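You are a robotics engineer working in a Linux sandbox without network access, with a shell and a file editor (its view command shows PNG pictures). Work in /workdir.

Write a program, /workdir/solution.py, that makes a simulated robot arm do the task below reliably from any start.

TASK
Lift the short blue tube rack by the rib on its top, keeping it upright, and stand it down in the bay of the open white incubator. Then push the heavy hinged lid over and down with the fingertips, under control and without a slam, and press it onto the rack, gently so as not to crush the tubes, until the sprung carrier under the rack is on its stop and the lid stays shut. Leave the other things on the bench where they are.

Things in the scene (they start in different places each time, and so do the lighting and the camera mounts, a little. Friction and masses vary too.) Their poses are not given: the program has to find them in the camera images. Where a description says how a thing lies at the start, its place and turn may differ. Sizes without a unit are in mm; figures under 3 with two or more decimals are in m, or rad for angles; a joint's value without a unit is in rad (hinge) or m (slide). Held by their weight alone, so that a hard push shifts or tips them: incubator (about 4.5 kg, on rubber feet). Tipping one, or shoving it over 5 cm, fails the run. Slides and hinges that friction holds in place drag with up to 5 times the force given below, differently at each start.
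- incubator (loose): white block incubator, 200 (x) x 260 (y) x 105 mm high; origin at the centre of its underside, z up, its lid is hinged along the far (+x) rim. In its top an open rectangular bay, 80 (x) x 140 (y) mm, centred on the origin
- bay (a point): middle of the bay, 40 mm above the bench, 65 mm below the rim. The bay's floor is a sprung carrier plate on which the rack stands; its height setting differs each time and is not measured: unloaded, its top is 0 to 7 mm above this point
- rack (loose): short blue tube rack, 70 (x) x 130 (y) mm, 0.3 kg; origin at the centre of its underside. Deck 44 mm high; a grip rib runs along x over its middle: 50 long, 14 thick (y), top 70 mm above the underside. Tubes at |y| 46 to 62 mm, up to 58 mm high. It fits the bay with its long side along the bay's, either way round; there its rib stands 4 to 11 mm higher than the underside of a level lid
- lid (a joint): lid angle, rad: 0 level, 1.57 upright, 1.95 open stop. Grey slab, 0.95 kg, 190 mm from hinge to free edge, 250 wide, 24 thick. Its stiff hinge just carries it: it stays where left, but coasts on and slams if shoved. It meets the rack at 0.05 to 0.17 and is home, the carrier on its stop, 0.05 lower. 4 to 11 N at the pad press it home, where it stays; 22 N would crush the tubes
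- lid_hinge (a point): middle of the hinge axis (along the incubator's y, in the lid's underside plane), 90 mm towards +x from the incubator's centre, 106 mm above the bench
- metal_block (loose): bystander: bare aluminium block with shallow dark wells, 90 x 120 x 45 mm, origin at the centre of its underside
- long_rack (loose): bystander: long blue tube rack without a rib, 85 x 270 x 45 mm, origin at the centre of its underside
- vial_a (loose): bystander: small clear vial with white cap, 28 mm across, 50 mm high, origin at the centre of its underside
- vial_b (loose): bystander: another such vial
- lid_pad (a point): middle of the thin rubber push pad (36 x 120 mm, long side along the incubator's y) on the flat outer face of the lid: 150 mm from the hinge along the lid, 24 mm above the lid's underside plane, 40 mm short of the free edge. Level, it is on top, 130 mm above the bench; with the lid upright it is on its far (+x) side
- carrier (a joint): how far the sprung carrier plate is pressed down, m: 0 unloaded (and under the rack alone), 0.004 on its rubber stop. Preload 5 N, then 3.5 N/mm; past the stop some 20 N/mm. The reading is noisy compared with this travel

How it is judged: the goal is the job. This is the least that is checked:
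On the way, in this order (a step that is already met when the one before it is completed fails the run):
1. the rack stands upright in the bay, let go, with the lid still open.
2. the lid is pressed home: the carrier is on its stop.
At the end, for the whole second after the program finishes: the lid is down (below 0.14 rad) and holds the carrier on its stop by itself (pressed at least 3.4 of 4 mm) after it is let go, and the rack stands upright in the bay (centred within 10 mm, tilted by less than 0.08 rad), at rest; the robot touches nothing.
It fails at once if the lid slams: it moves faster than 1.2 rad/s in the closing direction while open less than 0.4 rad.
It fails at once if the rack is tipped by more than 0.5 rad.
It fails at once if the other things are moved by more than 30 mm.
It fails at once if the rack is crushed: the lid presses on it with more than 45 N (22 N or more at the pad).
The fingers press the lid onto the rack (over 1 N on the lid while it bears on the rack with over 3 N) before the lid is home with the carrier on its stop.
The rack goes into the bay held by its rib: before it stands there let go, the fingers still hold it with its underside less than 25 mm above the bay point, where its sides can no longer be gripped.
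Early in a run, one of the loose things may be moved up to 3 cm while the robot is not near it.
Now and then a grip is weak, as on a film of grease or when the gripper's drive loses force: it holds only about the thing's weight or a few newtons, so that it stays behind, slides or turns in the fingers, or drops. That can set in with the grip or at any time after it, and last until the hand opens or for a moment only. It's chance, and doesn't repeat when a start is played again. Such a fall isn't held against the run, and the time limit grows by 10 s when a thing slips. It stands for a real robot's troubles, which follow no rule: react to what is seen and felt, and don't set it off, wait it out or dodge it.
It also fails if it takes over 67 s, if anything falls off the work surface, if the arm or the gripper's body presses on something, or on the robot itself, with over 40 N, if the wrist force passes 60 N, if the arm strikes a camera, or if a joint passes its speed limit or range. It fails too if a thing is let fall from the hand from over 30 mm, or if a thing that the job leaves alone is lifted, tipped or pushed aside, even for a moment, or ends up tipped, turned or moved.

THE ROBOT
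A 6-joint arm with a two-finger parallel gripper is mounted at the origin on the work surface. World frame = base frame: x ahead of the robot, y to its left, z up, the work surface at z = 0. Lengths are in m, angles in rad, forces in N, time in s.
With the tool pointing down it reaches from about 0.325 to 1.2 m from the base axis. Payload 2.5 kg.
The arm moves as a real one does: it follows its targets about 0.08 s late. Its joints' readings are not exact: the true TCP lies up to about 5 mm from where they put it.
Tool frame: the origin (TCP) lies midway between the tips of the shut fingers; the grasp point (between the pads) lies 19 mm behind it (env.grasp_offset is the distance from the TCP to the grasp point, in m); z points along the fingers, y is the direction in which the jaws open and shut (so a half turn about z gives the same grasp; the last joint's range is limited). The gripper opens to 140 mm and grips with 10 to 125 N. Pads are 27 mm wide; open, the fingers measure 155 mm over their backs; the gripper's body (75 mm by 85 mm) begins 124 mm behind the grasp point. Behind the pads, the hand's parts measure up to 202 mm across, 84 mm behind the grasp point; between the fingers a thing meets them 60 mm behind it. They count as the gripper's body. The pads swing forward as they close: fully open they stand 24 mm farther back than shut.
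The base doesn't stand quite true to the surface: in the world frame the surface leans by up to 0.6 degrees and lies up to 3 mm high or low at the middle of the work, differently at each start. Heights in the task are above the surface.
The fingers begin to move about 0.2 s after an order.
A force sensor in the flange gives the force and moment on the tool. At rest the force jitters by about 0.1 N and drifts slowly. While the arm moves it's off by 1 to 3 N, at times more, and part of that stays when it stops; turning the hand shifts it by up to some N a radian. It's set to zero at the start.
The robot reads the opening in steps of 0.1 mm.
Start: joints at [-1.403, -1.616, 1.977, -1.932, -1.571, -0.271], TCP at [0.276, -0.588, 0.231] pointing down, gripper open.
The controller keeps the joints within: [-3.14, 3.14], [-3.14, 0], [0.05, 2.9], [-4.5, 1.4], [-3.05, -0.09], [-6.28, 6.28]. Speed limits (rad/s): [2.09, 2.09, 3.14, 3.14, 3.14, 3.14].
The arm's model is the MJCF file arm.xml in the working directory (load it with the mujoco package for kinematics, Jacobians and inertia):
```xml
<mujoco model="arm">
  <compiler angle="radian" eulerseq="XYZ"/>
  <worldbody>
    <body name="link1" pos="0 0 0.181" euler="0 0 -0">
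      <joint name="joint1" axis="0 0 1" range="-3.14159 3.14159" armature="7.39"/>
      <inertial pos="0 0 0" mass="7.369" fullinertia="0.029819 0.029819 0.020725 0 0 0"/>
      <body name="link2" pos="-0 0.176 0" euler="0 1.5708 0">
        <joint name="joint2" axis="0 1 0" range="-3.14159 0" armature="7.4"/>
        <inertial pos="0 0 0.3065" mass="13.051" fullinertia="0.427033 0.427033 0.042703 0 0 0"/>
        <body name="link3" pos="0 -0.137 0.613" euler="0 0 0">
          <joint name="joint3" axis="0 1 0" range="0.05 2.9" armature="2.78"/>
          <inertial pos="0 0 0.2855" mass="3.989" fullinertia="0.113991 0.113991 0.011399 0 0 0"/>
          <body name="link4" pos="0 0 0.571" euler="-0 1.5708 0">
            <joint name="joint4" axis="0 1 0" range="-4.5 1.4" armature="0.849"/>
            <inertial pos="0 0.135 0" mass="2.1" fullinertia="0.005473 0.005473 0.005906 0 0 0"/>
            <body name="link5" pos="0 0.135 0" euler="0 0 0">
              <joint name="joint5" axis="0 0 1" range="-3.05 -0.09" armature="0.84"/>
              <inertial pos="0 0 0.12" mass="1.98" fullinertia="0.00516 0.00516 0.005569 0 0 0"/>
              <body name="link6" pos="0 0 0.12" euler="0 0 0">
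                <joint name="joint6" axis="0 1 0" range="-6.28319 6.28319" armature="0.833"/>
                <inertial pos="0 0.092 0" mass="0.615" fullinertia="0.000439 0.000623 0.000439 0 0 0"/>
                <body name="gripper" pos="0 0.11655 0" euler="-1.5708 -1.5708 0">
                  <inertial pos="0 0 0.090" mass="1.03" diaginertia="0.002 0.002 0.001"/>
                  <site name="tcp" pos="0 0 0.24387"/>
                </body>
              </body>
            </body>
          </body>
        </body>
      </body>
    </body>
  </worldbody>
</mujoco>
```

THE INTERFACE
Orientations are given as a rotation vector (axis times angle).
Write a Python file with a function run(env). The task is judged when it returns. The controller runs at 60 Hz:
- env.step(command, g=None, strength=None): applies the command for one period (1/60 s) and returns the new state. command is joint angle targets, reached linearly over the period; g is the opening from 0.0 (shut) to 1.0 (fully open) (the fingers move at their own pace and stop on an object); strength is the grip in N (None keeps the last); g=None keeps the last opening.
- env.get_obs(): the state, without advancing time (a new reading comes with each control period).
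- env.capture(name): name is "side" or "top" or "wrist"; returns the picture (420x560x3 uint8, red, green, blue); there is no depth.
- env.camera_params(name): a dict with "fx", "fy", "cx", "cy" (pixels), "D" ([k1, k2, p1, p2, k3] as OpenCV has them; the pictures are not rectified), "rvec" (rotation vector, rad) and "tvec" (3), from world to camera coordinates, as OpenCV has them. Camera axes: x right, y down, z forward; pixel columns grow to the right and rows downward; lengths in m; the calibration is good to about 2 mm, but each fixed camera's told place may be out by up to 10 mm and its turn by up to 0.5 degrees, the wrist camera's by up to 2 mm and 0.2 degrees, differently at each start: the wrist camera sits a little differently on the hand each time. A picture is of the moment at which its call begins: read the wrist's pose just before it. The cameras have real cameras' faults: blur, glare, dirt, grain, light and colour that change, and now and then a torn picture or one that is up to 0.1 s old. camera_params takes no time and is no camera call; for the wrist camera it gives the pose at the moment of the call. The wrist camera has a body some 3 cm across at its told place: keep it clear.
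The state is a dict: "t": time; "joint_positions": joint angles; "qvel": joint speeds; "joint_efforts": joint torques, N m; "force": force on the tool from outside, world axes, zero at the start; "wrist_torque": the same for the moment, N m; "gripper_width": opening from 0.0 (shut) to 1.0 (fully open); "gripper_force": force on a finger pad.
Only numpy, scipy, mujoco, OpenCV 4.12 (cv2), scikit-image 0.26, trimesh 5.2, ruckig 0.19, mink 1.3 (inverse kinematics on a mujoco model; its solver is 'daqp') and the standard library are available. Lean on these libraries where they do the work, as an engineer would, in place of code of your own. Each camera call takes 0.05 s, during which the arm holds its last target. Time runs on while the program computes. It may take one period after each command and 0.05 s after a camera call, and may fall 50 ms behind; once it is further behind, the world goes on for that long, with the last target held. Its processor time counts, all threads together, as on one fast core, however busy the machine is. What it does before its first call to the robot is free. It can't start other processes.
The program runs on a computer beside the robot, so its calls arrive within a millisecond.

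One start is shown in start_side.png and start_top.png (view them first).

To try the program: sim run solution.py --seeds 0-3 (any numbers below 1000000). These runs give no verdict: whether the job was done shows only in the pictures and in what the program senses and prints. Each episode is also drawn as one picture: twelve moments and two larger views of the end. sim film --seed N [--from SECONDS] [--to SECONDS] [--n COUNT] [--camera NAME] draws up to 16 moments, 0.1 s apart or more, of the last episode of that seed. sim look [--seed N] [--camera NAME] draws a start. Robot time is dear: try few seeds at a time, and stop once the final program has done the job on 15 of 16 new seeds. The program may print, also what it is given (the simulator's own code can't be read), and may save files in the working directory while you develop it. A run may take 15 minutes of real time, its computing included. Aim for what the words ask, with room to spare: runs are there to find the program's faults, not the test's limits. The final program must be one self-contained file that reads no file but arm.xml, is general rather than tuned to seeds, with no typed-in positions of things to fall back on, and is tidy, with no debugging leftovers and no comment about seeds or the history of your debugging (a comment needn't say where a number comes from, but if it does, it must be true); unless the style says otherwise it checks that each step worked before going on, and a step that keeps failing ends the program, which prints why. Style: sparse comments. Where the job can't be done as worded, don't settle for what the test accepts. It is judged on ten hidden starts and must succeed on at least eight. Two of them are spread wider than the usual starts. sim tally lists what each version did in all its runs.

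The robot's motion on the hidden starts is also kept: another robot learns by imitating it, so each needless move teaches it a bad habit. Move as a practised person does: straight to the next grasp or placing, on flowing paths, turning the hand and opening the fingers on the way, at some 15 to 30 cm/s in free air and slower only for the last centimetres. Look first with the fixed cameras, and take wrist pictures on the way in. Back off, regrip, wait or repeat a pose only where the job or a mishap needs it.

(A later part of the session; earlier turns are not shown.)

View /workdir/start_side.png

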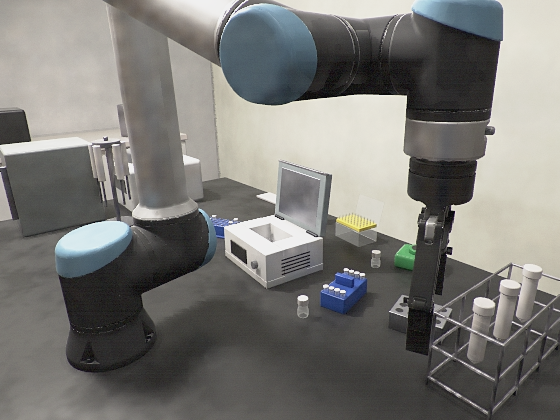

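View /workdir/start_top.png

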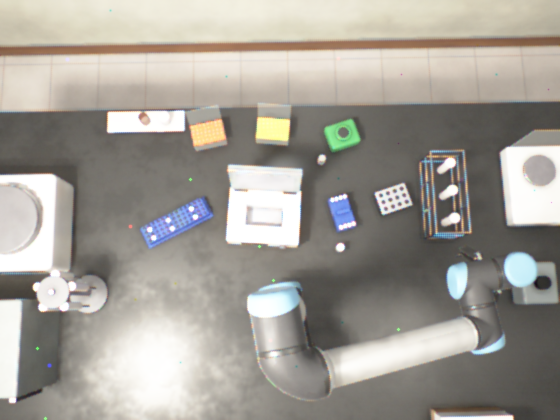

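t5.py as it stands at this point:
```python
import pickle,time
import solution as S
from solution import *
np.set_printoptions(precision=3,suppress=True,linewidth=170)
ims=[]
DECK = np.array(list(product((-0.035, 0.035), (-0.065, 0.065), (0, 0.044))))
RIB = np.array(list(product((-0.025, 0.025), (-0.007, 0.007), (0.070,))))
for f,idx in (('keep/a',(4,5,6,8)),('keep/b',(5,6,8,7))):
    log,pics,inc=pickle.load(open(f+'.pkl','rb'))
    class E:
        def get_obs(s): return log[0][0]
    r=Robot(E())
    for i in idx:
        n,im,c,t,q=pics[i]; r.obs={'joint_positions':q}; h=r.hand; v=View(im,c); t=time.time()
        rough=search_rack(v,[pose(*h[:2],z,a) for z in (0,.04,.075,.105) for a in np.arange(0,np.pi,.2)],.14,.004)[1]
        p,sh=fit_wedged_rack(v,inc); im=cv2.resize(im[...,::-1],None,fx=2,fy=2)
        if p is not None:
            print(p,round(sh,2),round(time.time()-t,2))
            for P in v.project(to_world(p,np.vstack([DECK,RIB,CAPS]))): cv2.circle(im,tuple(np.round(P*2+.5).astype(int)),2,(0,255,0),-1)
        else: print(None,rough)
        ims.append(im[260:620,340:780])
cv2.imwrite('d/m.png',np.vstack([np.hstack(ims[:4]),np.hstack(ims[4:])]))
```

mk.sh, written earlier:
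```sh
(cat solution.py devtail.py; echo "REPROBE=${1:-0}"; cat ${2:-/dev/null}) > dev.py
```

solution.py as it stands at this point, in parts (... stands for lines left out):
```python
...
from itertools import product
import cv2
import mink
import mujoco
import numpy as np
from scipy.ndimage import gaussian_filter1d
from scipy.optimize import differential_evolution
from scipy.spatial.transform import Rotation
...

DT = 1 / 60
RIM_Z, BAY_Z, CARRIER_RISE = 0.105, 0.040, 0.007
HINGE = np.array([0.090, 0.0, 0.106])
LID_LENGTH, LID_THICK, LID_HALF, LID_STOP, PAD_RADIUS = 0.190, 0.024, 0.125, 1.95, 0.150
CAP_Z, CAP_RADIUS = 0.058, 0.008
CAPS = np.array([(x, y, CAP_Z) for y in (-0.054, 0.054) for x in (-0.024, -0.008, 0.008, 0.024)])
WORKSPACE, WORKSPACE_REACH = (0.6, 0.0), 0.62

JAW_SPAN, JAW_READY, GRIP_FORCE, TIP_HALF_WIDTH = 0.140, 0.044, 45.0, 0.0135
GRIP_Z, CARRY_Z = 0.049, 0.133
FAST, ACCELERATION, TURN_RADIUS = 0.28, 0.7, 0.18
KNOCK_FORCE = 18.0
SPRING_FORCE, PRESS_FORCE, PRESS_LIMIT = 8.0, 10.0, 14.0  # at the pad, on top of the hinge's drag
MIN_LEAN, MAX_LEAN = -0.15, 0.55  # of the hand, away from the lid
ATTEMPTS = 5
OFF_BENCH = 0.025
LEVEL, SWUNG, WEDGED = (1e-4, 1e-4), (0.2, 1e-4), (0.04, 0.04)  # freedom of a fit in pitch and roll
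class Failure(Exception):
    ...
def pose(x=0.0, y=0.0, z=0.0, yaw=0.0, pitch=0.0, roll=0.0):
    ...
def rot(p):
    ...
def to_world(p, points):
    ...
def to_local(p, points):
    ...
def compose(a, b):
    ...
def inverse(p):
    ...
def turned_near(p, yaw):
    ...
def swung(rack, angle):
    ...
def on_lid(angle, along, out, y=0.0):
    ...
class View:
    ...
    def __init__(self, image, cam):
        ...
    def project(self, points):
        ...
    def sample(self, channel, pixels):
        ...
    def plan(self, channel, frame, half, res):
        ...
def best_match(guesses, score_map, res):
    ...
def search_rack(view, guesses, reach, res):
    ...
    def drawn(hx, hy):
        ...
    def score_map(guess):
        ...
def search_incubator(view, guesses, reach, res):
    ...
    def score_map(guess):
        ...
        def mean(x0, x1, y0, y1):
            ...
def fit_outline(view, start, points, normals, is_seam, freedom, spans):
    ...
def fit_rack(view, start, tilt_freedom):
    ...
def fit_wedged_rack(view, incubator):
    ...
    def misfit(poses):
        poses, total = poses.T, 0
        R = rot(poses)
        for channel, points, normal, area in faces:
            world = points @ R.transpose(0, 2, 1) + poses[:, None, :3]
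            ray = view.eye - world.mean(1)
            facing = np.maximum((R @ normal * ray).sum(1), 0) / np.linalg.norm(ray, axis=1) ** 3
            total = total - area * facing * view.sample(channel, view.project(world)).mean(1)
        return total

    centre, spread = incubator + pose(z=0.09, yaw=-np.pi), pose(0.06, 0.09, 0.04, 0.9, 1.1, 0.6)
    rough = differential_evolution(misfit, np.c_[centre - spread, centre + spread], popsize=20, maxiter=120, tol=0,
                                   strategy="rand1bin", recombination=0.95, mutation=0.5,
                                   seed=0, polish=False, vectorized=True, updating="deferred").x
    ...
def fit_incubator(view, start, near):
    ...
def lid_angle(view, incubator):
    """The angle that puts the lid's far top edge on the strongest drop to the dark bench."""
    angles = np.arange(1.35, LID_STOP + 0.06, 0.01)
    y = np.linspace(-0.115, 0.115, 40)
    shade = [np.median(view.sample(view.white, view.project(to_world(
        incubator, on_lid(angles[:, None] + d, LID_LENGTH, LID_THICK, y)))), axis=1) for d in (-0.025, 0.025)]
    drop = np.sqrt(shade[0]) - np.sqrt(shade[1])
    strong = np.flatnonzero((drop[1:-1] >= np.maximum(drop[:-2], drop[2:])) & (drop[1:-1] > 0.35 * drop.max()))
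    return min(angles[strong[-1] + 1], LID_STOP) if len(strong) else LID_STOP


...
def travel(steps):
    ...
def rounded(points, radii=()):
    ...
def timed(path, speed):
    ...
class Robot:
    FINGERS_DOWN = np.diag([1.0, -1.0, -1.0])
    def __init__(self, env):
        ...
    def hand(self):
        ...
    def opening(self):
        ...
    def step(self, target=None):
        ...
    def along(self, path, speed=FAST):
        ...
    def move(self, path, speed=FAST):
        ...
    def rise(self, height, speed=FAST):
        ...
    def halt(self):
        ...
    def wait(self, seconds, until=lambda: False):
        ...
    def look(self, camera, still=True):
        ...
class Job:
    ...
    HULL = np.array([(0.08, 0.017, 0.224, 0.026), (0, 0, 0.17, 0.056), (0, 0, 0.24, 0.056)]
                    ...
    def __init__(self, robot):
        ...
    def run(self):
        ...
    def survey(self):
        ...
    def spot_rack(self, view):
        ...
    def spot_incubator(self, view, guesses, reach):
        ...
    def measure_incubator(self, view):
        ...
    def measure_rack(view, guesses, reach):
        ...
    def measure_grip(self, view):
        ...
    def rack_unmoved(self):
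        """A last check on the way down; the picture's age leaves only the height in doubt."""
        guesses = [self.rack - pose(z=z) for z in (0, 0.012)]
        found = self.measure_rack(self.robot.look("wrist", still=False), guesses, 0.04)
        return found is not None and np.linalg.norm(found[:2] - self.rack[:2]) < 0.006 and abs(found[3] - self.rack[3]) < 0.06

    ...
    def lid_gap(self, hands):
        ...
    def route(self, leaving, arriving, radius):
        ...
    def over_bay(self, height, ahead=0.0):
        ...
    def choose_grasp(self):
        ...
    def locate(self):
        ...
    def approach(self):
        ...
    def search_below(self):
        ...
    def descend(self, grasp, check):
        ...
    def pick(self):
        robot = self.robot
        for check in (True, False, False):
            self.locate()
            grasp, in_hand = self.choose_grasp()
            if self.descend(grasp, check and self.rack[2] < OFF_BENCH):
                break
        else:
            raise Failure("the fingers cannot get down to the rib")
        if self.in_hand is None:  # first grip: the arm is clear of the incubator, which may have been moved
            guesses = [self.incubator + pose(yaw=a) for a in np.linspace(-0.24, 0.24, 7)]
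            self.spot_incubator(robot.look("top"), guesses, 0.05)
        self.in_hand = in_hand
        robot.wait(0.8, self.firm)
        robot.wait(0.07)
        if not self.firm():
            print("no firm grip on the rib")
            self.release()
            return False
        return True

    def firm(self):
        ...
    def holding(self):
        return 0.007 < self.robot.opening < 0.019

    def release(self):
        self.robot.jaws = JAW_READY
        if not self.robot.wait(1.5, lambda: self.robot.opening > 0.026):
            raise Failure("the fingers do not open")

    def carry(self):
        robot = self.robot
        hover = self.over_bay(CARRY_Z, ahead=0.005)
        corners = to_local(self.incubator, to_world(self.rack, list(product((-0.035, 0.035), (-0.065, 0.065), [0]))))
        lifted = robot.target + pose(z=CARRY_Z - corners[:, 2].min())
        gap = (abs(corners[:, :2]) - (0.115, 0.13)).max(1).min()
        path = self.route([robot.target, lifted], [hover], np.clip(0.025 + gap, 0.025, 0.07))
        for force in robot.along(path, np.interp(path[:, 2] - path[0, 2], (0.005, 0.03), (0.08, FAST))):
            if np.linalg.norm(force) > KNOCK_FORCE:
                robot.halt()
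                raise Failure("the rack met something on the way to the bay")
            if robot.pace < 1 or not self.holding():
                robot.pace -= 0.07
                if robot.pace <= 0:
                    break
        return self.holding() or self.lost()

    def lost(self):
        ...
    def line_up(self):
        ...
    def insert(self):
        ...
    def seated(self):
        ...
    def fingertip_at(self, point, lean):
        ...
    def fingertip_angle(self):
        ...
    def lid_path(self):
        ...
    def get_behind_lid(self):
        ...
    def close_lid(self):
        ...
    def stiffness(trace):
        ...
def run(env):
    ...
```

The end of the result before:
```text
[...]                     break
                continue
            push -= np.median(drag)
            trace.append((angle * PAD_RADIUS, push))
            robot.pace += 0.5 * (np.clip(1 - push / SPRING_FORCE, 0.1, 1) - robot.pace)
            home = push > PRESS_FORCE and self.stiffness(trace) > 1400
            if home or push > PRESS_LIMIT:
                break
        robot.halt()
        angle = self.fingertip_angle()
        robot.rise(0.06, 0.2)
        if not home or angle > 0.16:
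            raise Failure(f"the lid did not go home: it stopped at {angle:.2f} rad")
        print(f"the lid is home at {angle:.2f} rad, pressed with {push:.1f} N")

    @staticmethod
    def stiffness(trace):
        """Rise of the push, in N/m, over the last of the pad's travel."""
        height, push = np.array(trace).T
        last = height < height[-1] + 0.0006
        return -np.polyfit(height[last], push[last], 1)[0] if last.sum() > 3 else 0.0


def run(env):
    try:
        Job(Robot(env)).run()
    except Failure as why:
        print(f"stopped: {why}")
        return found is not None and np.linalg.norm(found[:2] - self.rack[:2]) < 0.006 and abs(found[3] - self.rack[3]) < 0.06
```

```bash
cd /workdir; python - <<'E'
s=open('solution.py').read()
def rp(a,b):
    global s
    assert a in s,a
    s=s.replace(a,b)
def between(a,b,new):
    global s
    i=s.index(a); j=s.index(b,i); s=s[:i]+new+s[j:]
between("        robot.wait(0.8, self.firm)","    def firm",'''        return self.grip() or self.grip()

    def grip(self):
        robot = self.robot
        robot.jaws = 0.0
        robot.wait(0.8, lambda: robot.opening < 0.019)
        robot.wait(0.1)
        if self.firm():
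            return True
        print("no firm grip on the rib")
        self.release()
        return False

    def regrip(self, grasp):
        """Stand the barely lifted rack down again and take a new grip."""
        robot = self.robot
        print("the grip went weak")
        robot.halt()
        for force in robot.along(rounded([robot.target, grasp]), 0.03):
            if force[2] > 6:
                robot.halt()
                break
        self.release()
        robot.move(rounded([robot.target, grasp]), 0.07)
        return self.grip()

''')
rp("    def carry(self):","    def carry(self, regrips=2):")
rp("""            if robot.pace < 1 or not""","""            if regrips and not self.firm() and robot.hand[2] < path[0, 2] + 0.012:
                return self.regrip(path[0]) and self.carry(regrips - 1)
            if robot.pace < 1 or not""")
rp("""        return found is not None and np.linalg.norm(found[:2] - self.rack[:2]) < 0.006 and abs(found[3] - self.rack[3]) < 0.06""",
"""        return found is not None and np.all(abs(to_local(self.rack, found[:3])[:2]) < 0.005) \\
            and abs(found[3] - self.rack[3]) < 0.06""")
rp("on the strongest drop to the dark bench","on the last strong drop towards the dark bench")
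rp("(0.6, 0.0), 0.62\n","(0.6, 0.0), 0.62  # the part of the bench that is searched\n")
rp("seed=0, polish","rng=0, polish")
open('solution.py','w').write(s)
E
python t5.py | head -3
cat > inject2.py <<'E'
_step=Spy.step
def step(s,q,g,f):
    j=JOB[0]; st=getattr(s,'st',0)
    if st==0 and g==0 and j.in_hand is not None and s.robot.target[2]>j.rack[2]+GRIP_Z+.004: s.st=st=1; print('inject',s.robot.obs['t'])
    if st==1:
        f=10
        if g>0: s.st=2
    return _step(s,q,g,f)
Spy.step=step
JOB=[]; _ji=Job.__init__
def ji(s,r): _ji(s,r); JOB.append(s)
Job.__init__=ji
E
sh mk.sh 1 inject2.py; sim run dev.py --seeds 16; python plot.py 69484
```

View /workdir/d/m.png

```text
[ 0.55  -0.063  0.11  -3.349 -0.779  0.505] 0.23 0.42
[ 0.545 -0.058  0.103 -3.169 -0.752  0.288] 0.7 0.41
[ 0.547 -0.06   0.097 -3.163 -0.761  0.326] 0.77 0.41
seed 16: ran (25.58 s)
  peaks (forces smoothed over 0.04 s; joint_speed as a share of its limit): {'wrist_N': 18.8, 'joint_speed': 0.61}
  printed:
    0.00 survey (array([ 0.651 , -0.2635,  0.    ,  2.15  ]), array([ 0.4335,  0.1478,  0.    , -0.0624]), np.float64(1.75))
    2.65 approach [ 0.6554 -0.25    0.0026  2.1569 -0.      0.    ]
    the rack is not where it was seen
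    4.30 approach [ 0.6559 -0.2202  0.0019  2.1552  0.      0.    ]
    5.85 pick (True, array([ 0.4333,  0.1481,  0.    , -0.0601]), np.float64(1.75))
    inject 5.9833
    8.57 carry True
    8.68 measure_incubator (np.True_, array([ 0.4363,  0.1573,  0.0029, -0.066 ]))
    8.68 measure_grip (True, array([ 0.0006,  0.0016, -0.0491,  0.0009, -0.    ,  0.    ]))
    11.03 seated (True, array([0.    , 0.0001, 0.0379]))
    the lid is home at -0.02 rad, pressed with 10.9 N
    18.08 close_lid 
    i[1. 1. 1. 1.] s0.85 s0.83 s0.87 f0.88/p-0.00 s0.56 f0.19/p-0.00 s0.84 f0.85/p0.00 i[1. 1. 1. 1.] i[1. 1. 1. 1. 0. 1.] s0.78 f0.68/p-0.01 s0.77 f0.70/p0.00
    tag 69484
seed 16 drawn, picture: /workdir/pics/film_29_16.png
1 run
```

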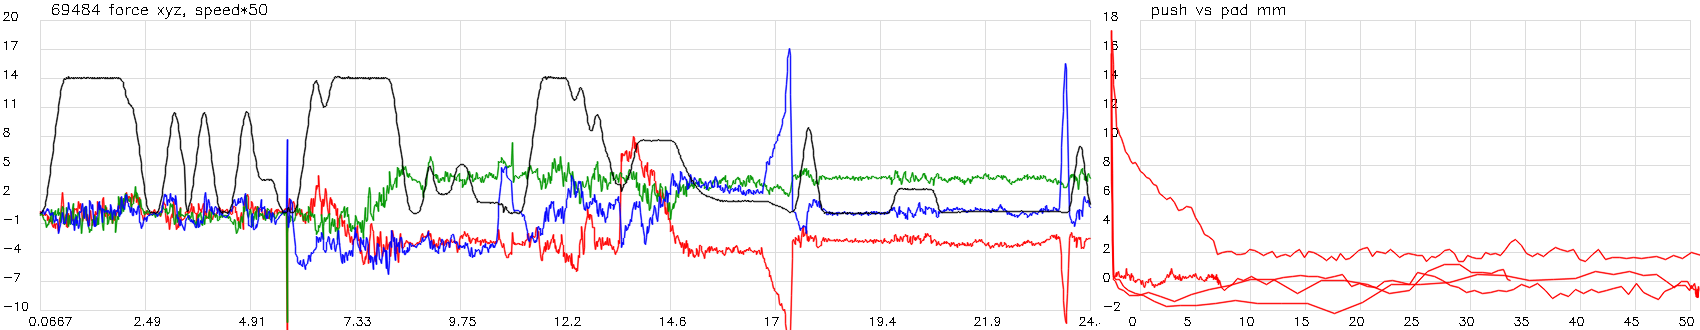

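```bash
cd /workdir; sed -i 's/    return _step(s,q,g,f)/    o=_step(s,q,g,45)\n    if getattr(s,"st",0)==1: o=dict(o,gripper_force=10.)\n    return o/' inject2.py; sh mk.sh 0 inject2.py; sim run dev.py --seeds 20
```

```text
seed 20: ran (18.27 s)
  peaks (forces smoothed over 0.04 s; joint_speed as a share of its limit): {'wrist_N': 18.72, 'joint_speed': 0.49}
  printed:
    0.00 survey (array([ 0.3486, -0.328 ,  0.    ,  1.45  ]), array([0.5352, 0.0839, 0.    , 0.0126]), np.float64(1.7))
    1.90 approach [ 0.3506 -0.312   0.0007  1.4406 -0.     -0.    ]
    3.47 pick (True, array([0.5342, 0.0844, 0.    , 0.0165]), np.float64(1.71))
    inject 3.6
    the grip went weak
    7.30 carry True
    7.30 carry True
    7.42 measure_incubator (np.True_, array([ 0.5345,  0.0946, -0.0007,  0.0035]))
    7.42 measure_grip (True, array([ 0.0003,  0.0015, -0.0488,  0.0026,  0.    ,  0.    ]))
    9.68 seated (True, array([-0.0001,  0.0001,  0.0403]))
    the lid is home at -0.00 rad, pressed with 10.2 N
    16.97 close_lid 
    i[1. 1. 1. 1.] s0.84 s0.83 s0.88 f0.84/p-0.00 s0.80 f0.81/p-0.00 i[1. 1. 1. 1.] i[1. 1. 1. 1. 1. 1.] s0.74 f0.70/p0.01 s0.66 f0.70/p0.00
    tag 25002
seed 20 drawn, picture: /workdir/pics/film_30_20.png
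1 run
```

```bash
cd /workdir; sim run solution.py --seeds 1000-1007
```

```text
seed 1000: ran (16.9 s)
  peaks (forces smoothed over 0.04 s; joint_speed as a share of its limit): {'wrist_N': 15.2, 'joint_speed': 0.52}
  printed:
    the lid is home at 0.01 rad, pressed with 10.1 N
seed 1001: ran (16.33 s)
  peaks (forces smoothed over 0.04 s; joint_speed as a share of its limit): {'wrist_N': 15.95, 'joint_speed': 0.61}
  printed:
    the lid is home at 0.01 rad, pressed with 10.2 N
seed 1002: ran (17.22 s)
  peaks (forces smoothed over 0.04 s; joint_speed as a share of its limit): {'wrist_N': 16.25, 'joint_speed': 0.65}
  printed:
    the lid is home at 0.03 rad, pressed with 10.2 N
seed 1003: ran (20.37 s, 0.05 s of it while the program computed)
  peaks (forces smoothed over 0.04 s; joint_speed as a share of its limit): {'wrist_N': 14.63, 'joint_speed': 0.62}
  printed:
    the rack slipped from the fingers
    the lid is home at 0.06 rad, pressed with 10.0 N
seed 1004: ran (16.78 s)
  peaks (forces smoothed over 0.04 s; joint_speed as a share of its limit): {'wrist_N': 15.52, 'joint_speed': 0.52}
  printed:
    the lid is home at 0.04 rad, pressed with 10.1 N
seed 1005: ran (16.87 s)
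  peaks (forces smoothed over 0.04 s; joint_speed as a share of its limit): {'wrist_N': 14.52, 'joint_speed': 0.52}
  printed:
    the lid is home at 0.07 rad, pressed with 10.1 N
seed 1006: ran (17.07 s)
  peaks (forces smoothed over 0.04 s; joint_speed as a share of its limit): {'wrist_N': 14.21, 'joint_speed': 0.57}
  printed:
    the lid is home at 0.02 rad, pressed with 10.1 N
seed 1007: ran (16.73 s)
  peaks (forces smoothed over 0.04 s; joint_speed as a share of its limit): {'wrist_N': 13.89, 'joint_speed': 0.64}
  printed:
    the lid is home at 0.07 rad, pressed with 10.1 N
seed 1000 drawn, picture: /workdir/pics/film_38_1000.png
seed 1001 drawn, picture: /workdir/pics/film_38_1001.png
seed 1002 drawn, picture: /workdir/pics/film_38_1002.png
seed 1003 drawn, picture: /workdir/pics/film_38_1003.png
seed 1004 drawn, picture: /workdir/pics/film_38_1004.png
seed 1005 drawn, picture: /workdir/pics/film_38_1005.png
seed 1006 drawn, picture: /workdir/pics/film_38_1006.png
seed 1007 drawn, picture: /workdir/pics/film_38_1007.png
8 run
```

```bash
cd /workdir; sim run solution.py --seeds 1008-1015 | grep -v drawn
```

View /workdir/pics/film_38_1003.png

```text
seed 1008: ran (16.43 s)
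  peaks (forces smoothed over 0.04 s; joint_speed as a share of its limit): {'wrist_N': 15.33, 'joint_speed': 0.67}
  printed:
    the lid is home at 0.07 rad, pressed with 10.1 N
seed 1009: ran (18.72 s)
  peaks (forces smoothed over 0.04 s; joint_speed as a share of its limit): {'wrist_N': 14.28, 'joint_speed': 0.53}
  printed:
    the rack is not where it was seen
    the lid is home at 0.04 rad, pressed with 10.2 N
seed 1010: ran (17.1 s)
  peaks (forces smoothed over 0.04 s; joint_speed as a share of its limit): {'wrist_N': 14.96, 'joint_speed': 0.56}
  printed:
    the lid is home at 0.06 rad, pressed with 10.0 N
seed 1011: ran (17.6 s)
  peaks (forces smoothed over 0.04 s; joint_speed as a share of its limit): {'wrist_N': 14.58, 'joint_speed': 0.61}
  printed:
    the lid is home at 0.03 rad, pressed with 10.2 N
seed 1012: ran (17.57 s)
  peaks (forces smoothed over 0.04 s; joint_speed as a share of its limit): {'wrist_N': 16.65, 'joint_speed': 0.48}
  printed:
    the lid is home at 0.05 rad, pressed with 10.0 N
seed 1013: ran (16.67 s)
  peaks (forces smoothed over 0.04 s; joint_speed as a share of its limit): {'wrist_N': 15.12, 'joint_speed': 0.5}
  printed:
    the lid is home at -0.00 rad, pressed with 10.1 N
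seed 1014: ran (17.53 s)
  peaks (forces smoothed over 0.04 s; joint_speed as a share of its limit): {'wrist_N': 15.68, 'joint_speed': 0.47}
  printed:
    the lid is home at 0.01 rad, pressed with 10.0 N
seed 1015: ran (16.97 s)
  peaks (forces smoothed over 0.04 s; joint_speed as a share of its limit): {'wrist_N': 14.15, 'joint_speed': 0.52}
  printed:
    the lid is home at 0.00 rad, pressed with 10.1 N
8 run
```

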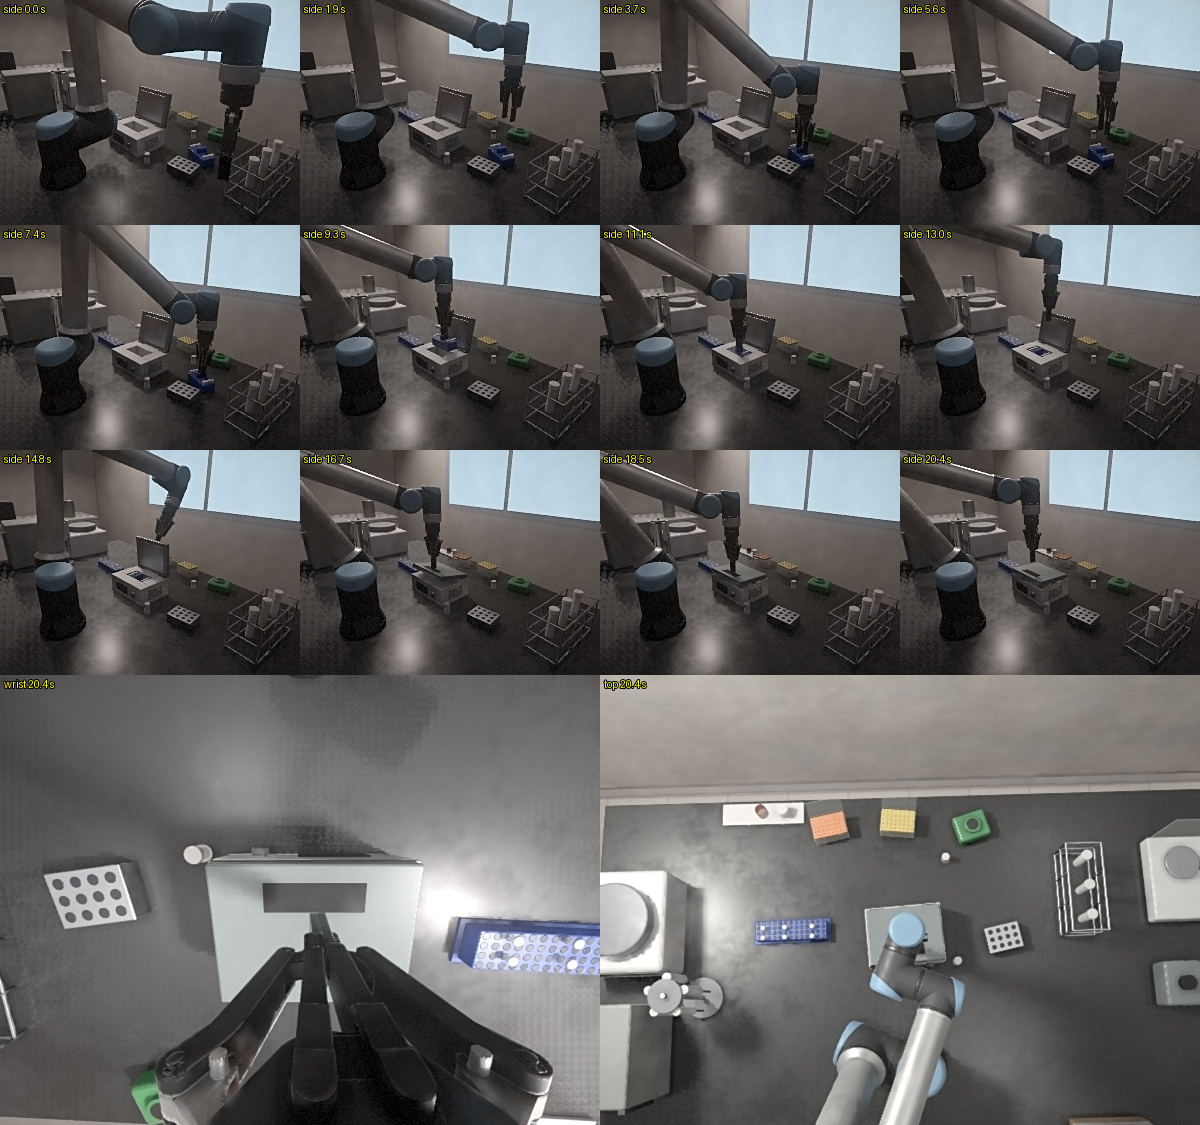

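```bash
cd /workdir; python - <<'E'
import cv2,glob,numpy as np
c=[]
for s in range(1000,1016):
    im=cv2.imread(glob.glob(f'pics/film_*_{s}.png')[0])
    a=im[70:200,90:270]; b=im[520:650,990:1170]; t=cv2.resize(im[790:1020,730:1080],(198,130))
    c.append(cv2.resize(np.hstack([a,b,t]),None,fx=1.6,fy=1.6,interpolation=cv2.INTER_CUBIC))
cv2.imwrite('d/m.png',np.vstack([np.hstack(c[i:i+2]) for i in range(0,16,2)]))
E
sim film --seed 1009 --from 1.8 --to 3.3 --n 12 --camera wrist; sim tally | tail -30
```

View /workdir/d/m.png

```text
picture: /workdir/pics/part_3_1009.png
version 1, probe.py: 1 runs, on seeds 0; peak wrist force 0 N, highest fall 0 mm, largest shift of a thing to be left alone 0 mm
version 2, probe.py: 4 runs, on seeds 1,3,6,9; peak wrist force 2 N, highest fall 0 mm, largest shift of a thing to be left alone 0 mm
version 3, dev.py: 2 runs, on seeds 1,6; peak wrist force 11 N, highest fall 0 mm, largest shift of a thing to be left alone 0 mm
version 4, dev.py: 2 runs, on seeds 1,6; peak wrist force 18 N, highest fall 0 mm, largest shift of a thing to be left alone 0 mm
version 5, dev.py: 8 runs, on seeds 10-17; peak wrist force 63 N, highest fall 0 mm, largest shift of a thing to be left alone 0 mm
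version 6, dev.py: 4 runs, on seeds 9,11,16,18; peak wrist force 26 N, highest fall 0 mm, largest shift of a thing to be left alone 0 mm
version 7, dev.py: 4 runs, on seeds 1,9,11,13; peak wrist force 21 N, highest fall 92 mm, largest shift of a thing to be left alone 0 mm
version 8, dev.py: 2 runs, on seeds 9,13; peak wrist force 36 N, highest fall 16 mm, largest shift of a thing to be left alone 0 mm
version 9, dev.py: 1 runs, on seeds 13; peak wrist force 23 N, highest fall 11 mm, largest shift of a thing to be left alone 0 mm
version 10, dev.py: 1 runs, on seeds 16; peak wrist force 19 N, highest fall 0 mm, largest shift of a thing to be left alone 0 mm
version 11, dev.py: 1 runs, on seeds 20; peak wrist force 19 N, highest fall 0 mm, largest shift of a thing to be left alone 0 mm
version 12, solution.py as it stands: 16 runs, on seeds 1000-1015; peak wrist force 17 N, highest fall 0 mm, largest shift of a thing to be left alone 0 mm
```

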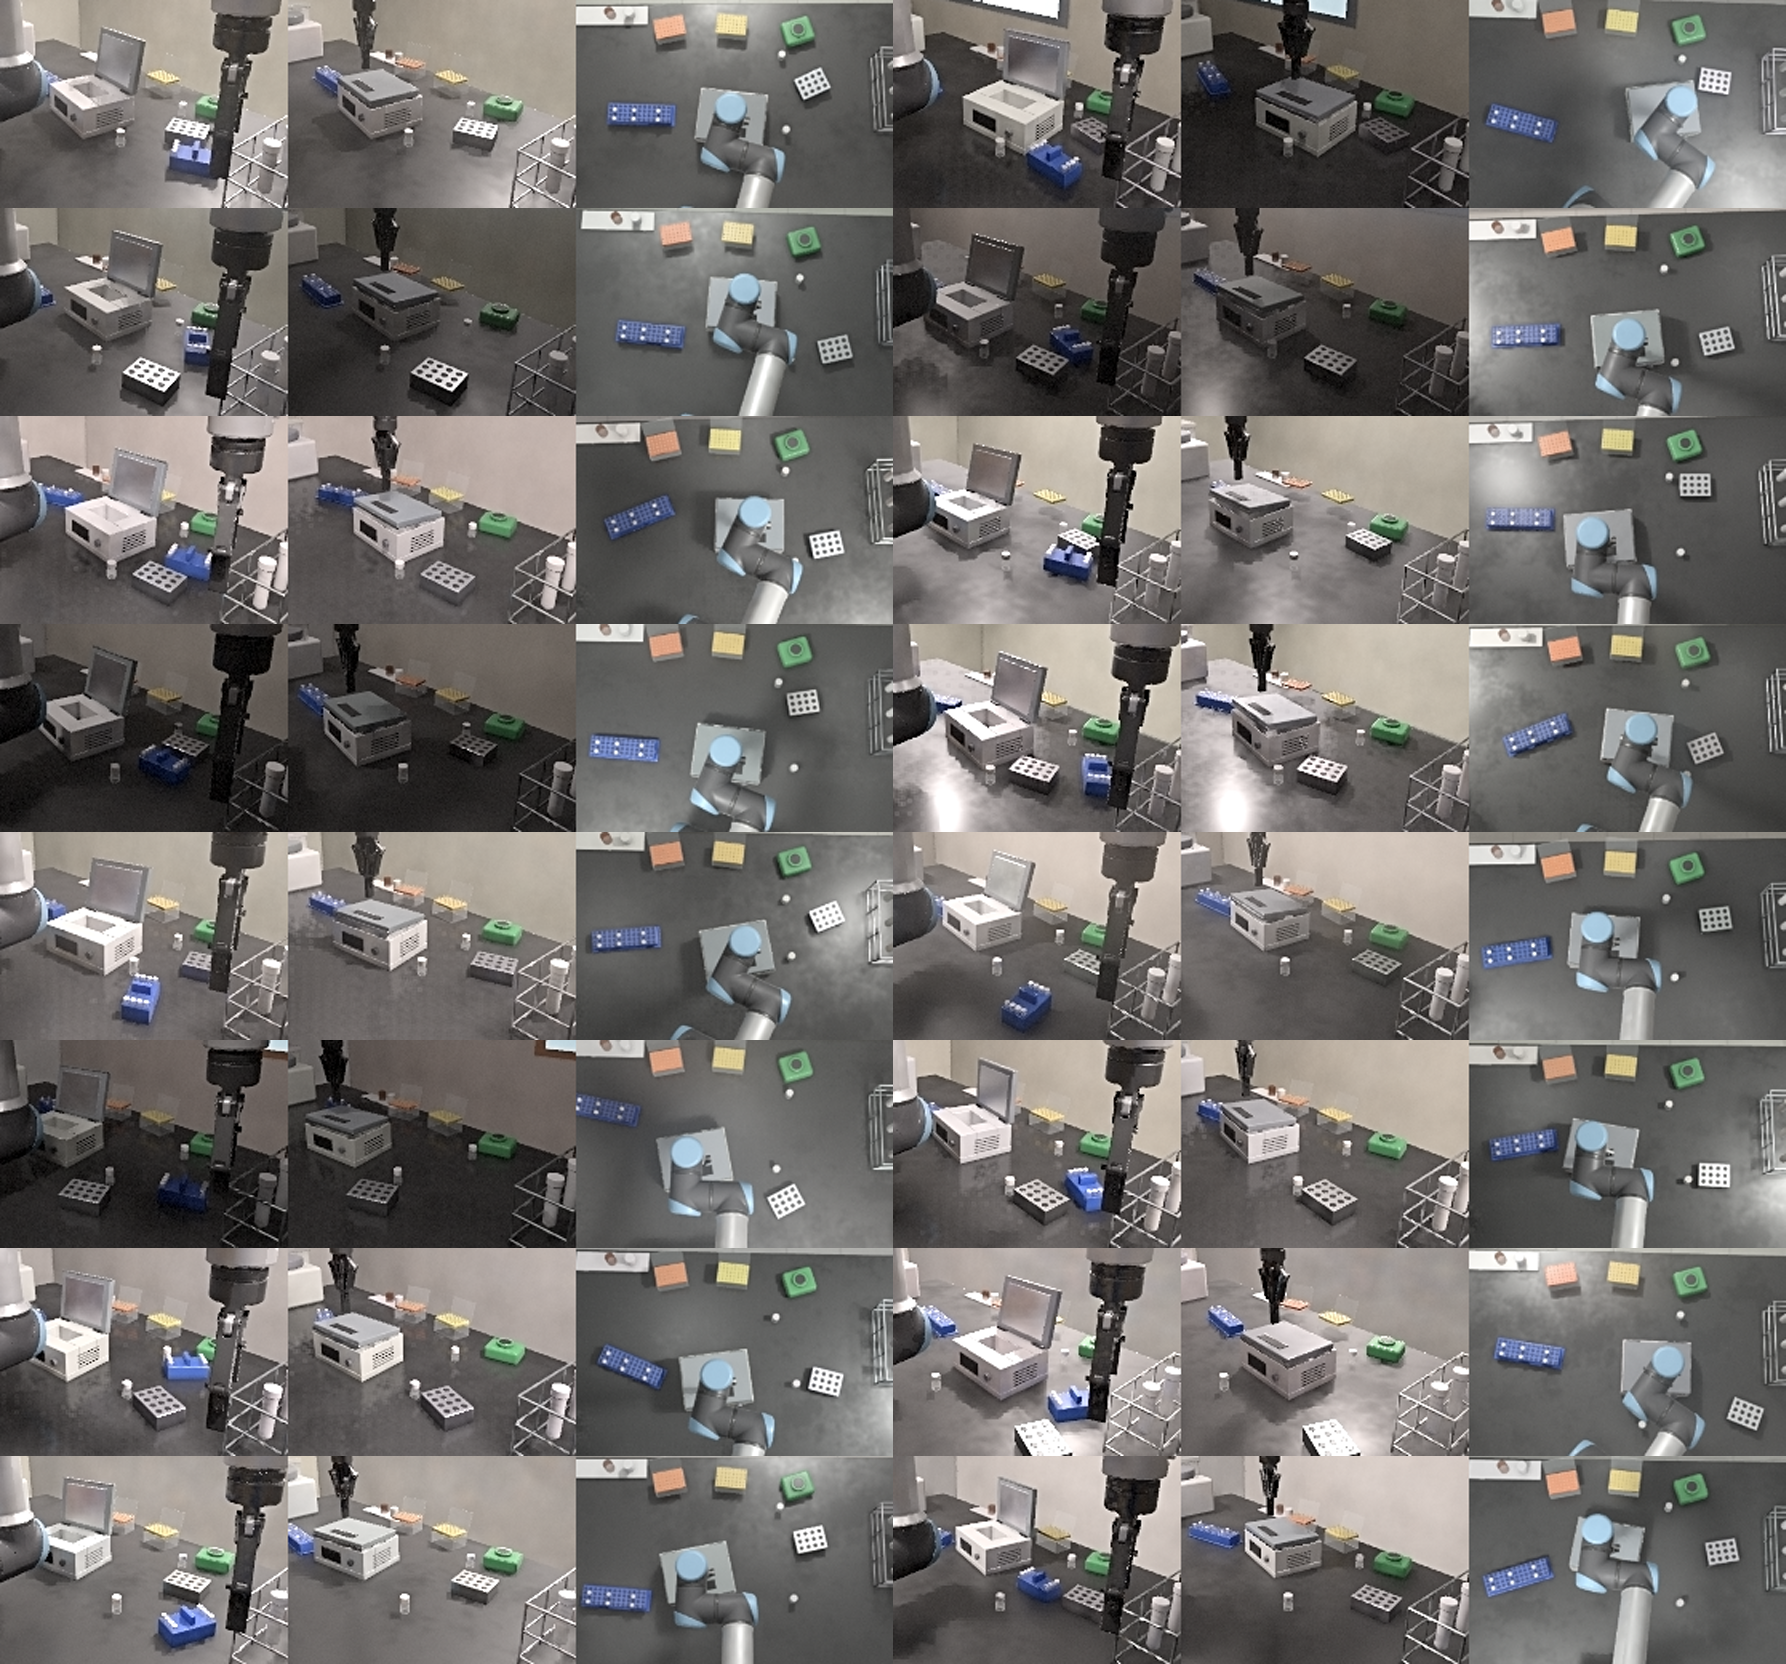

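View /workdir/pics/part_3_1009.png

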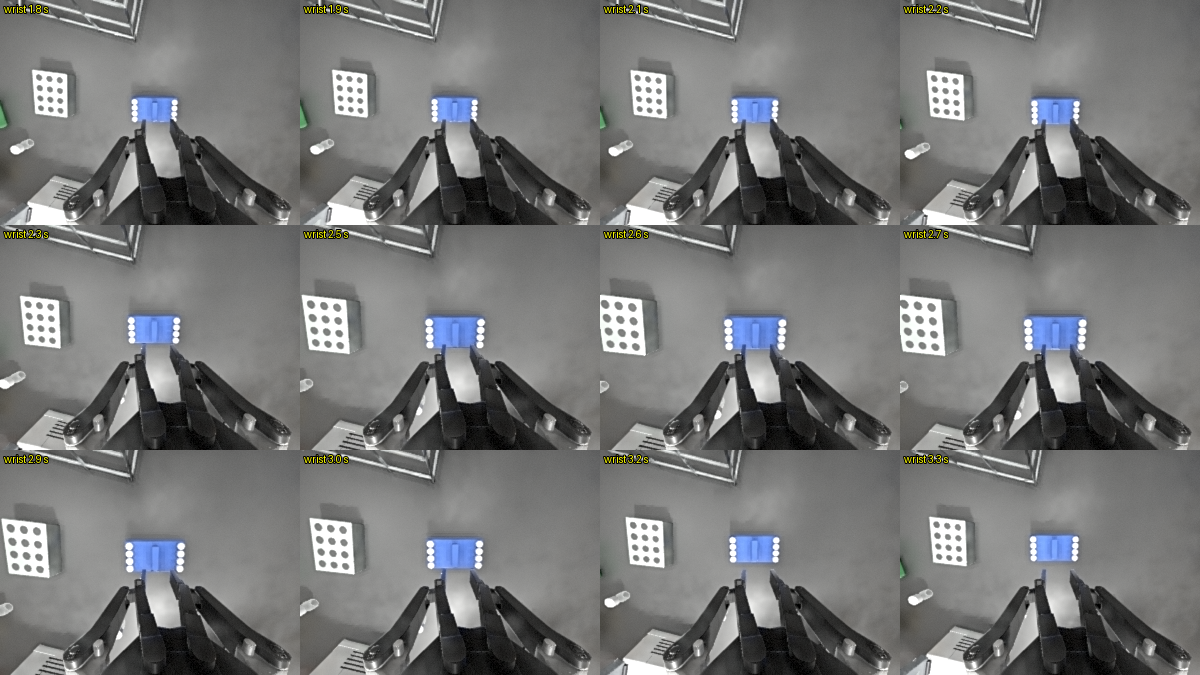

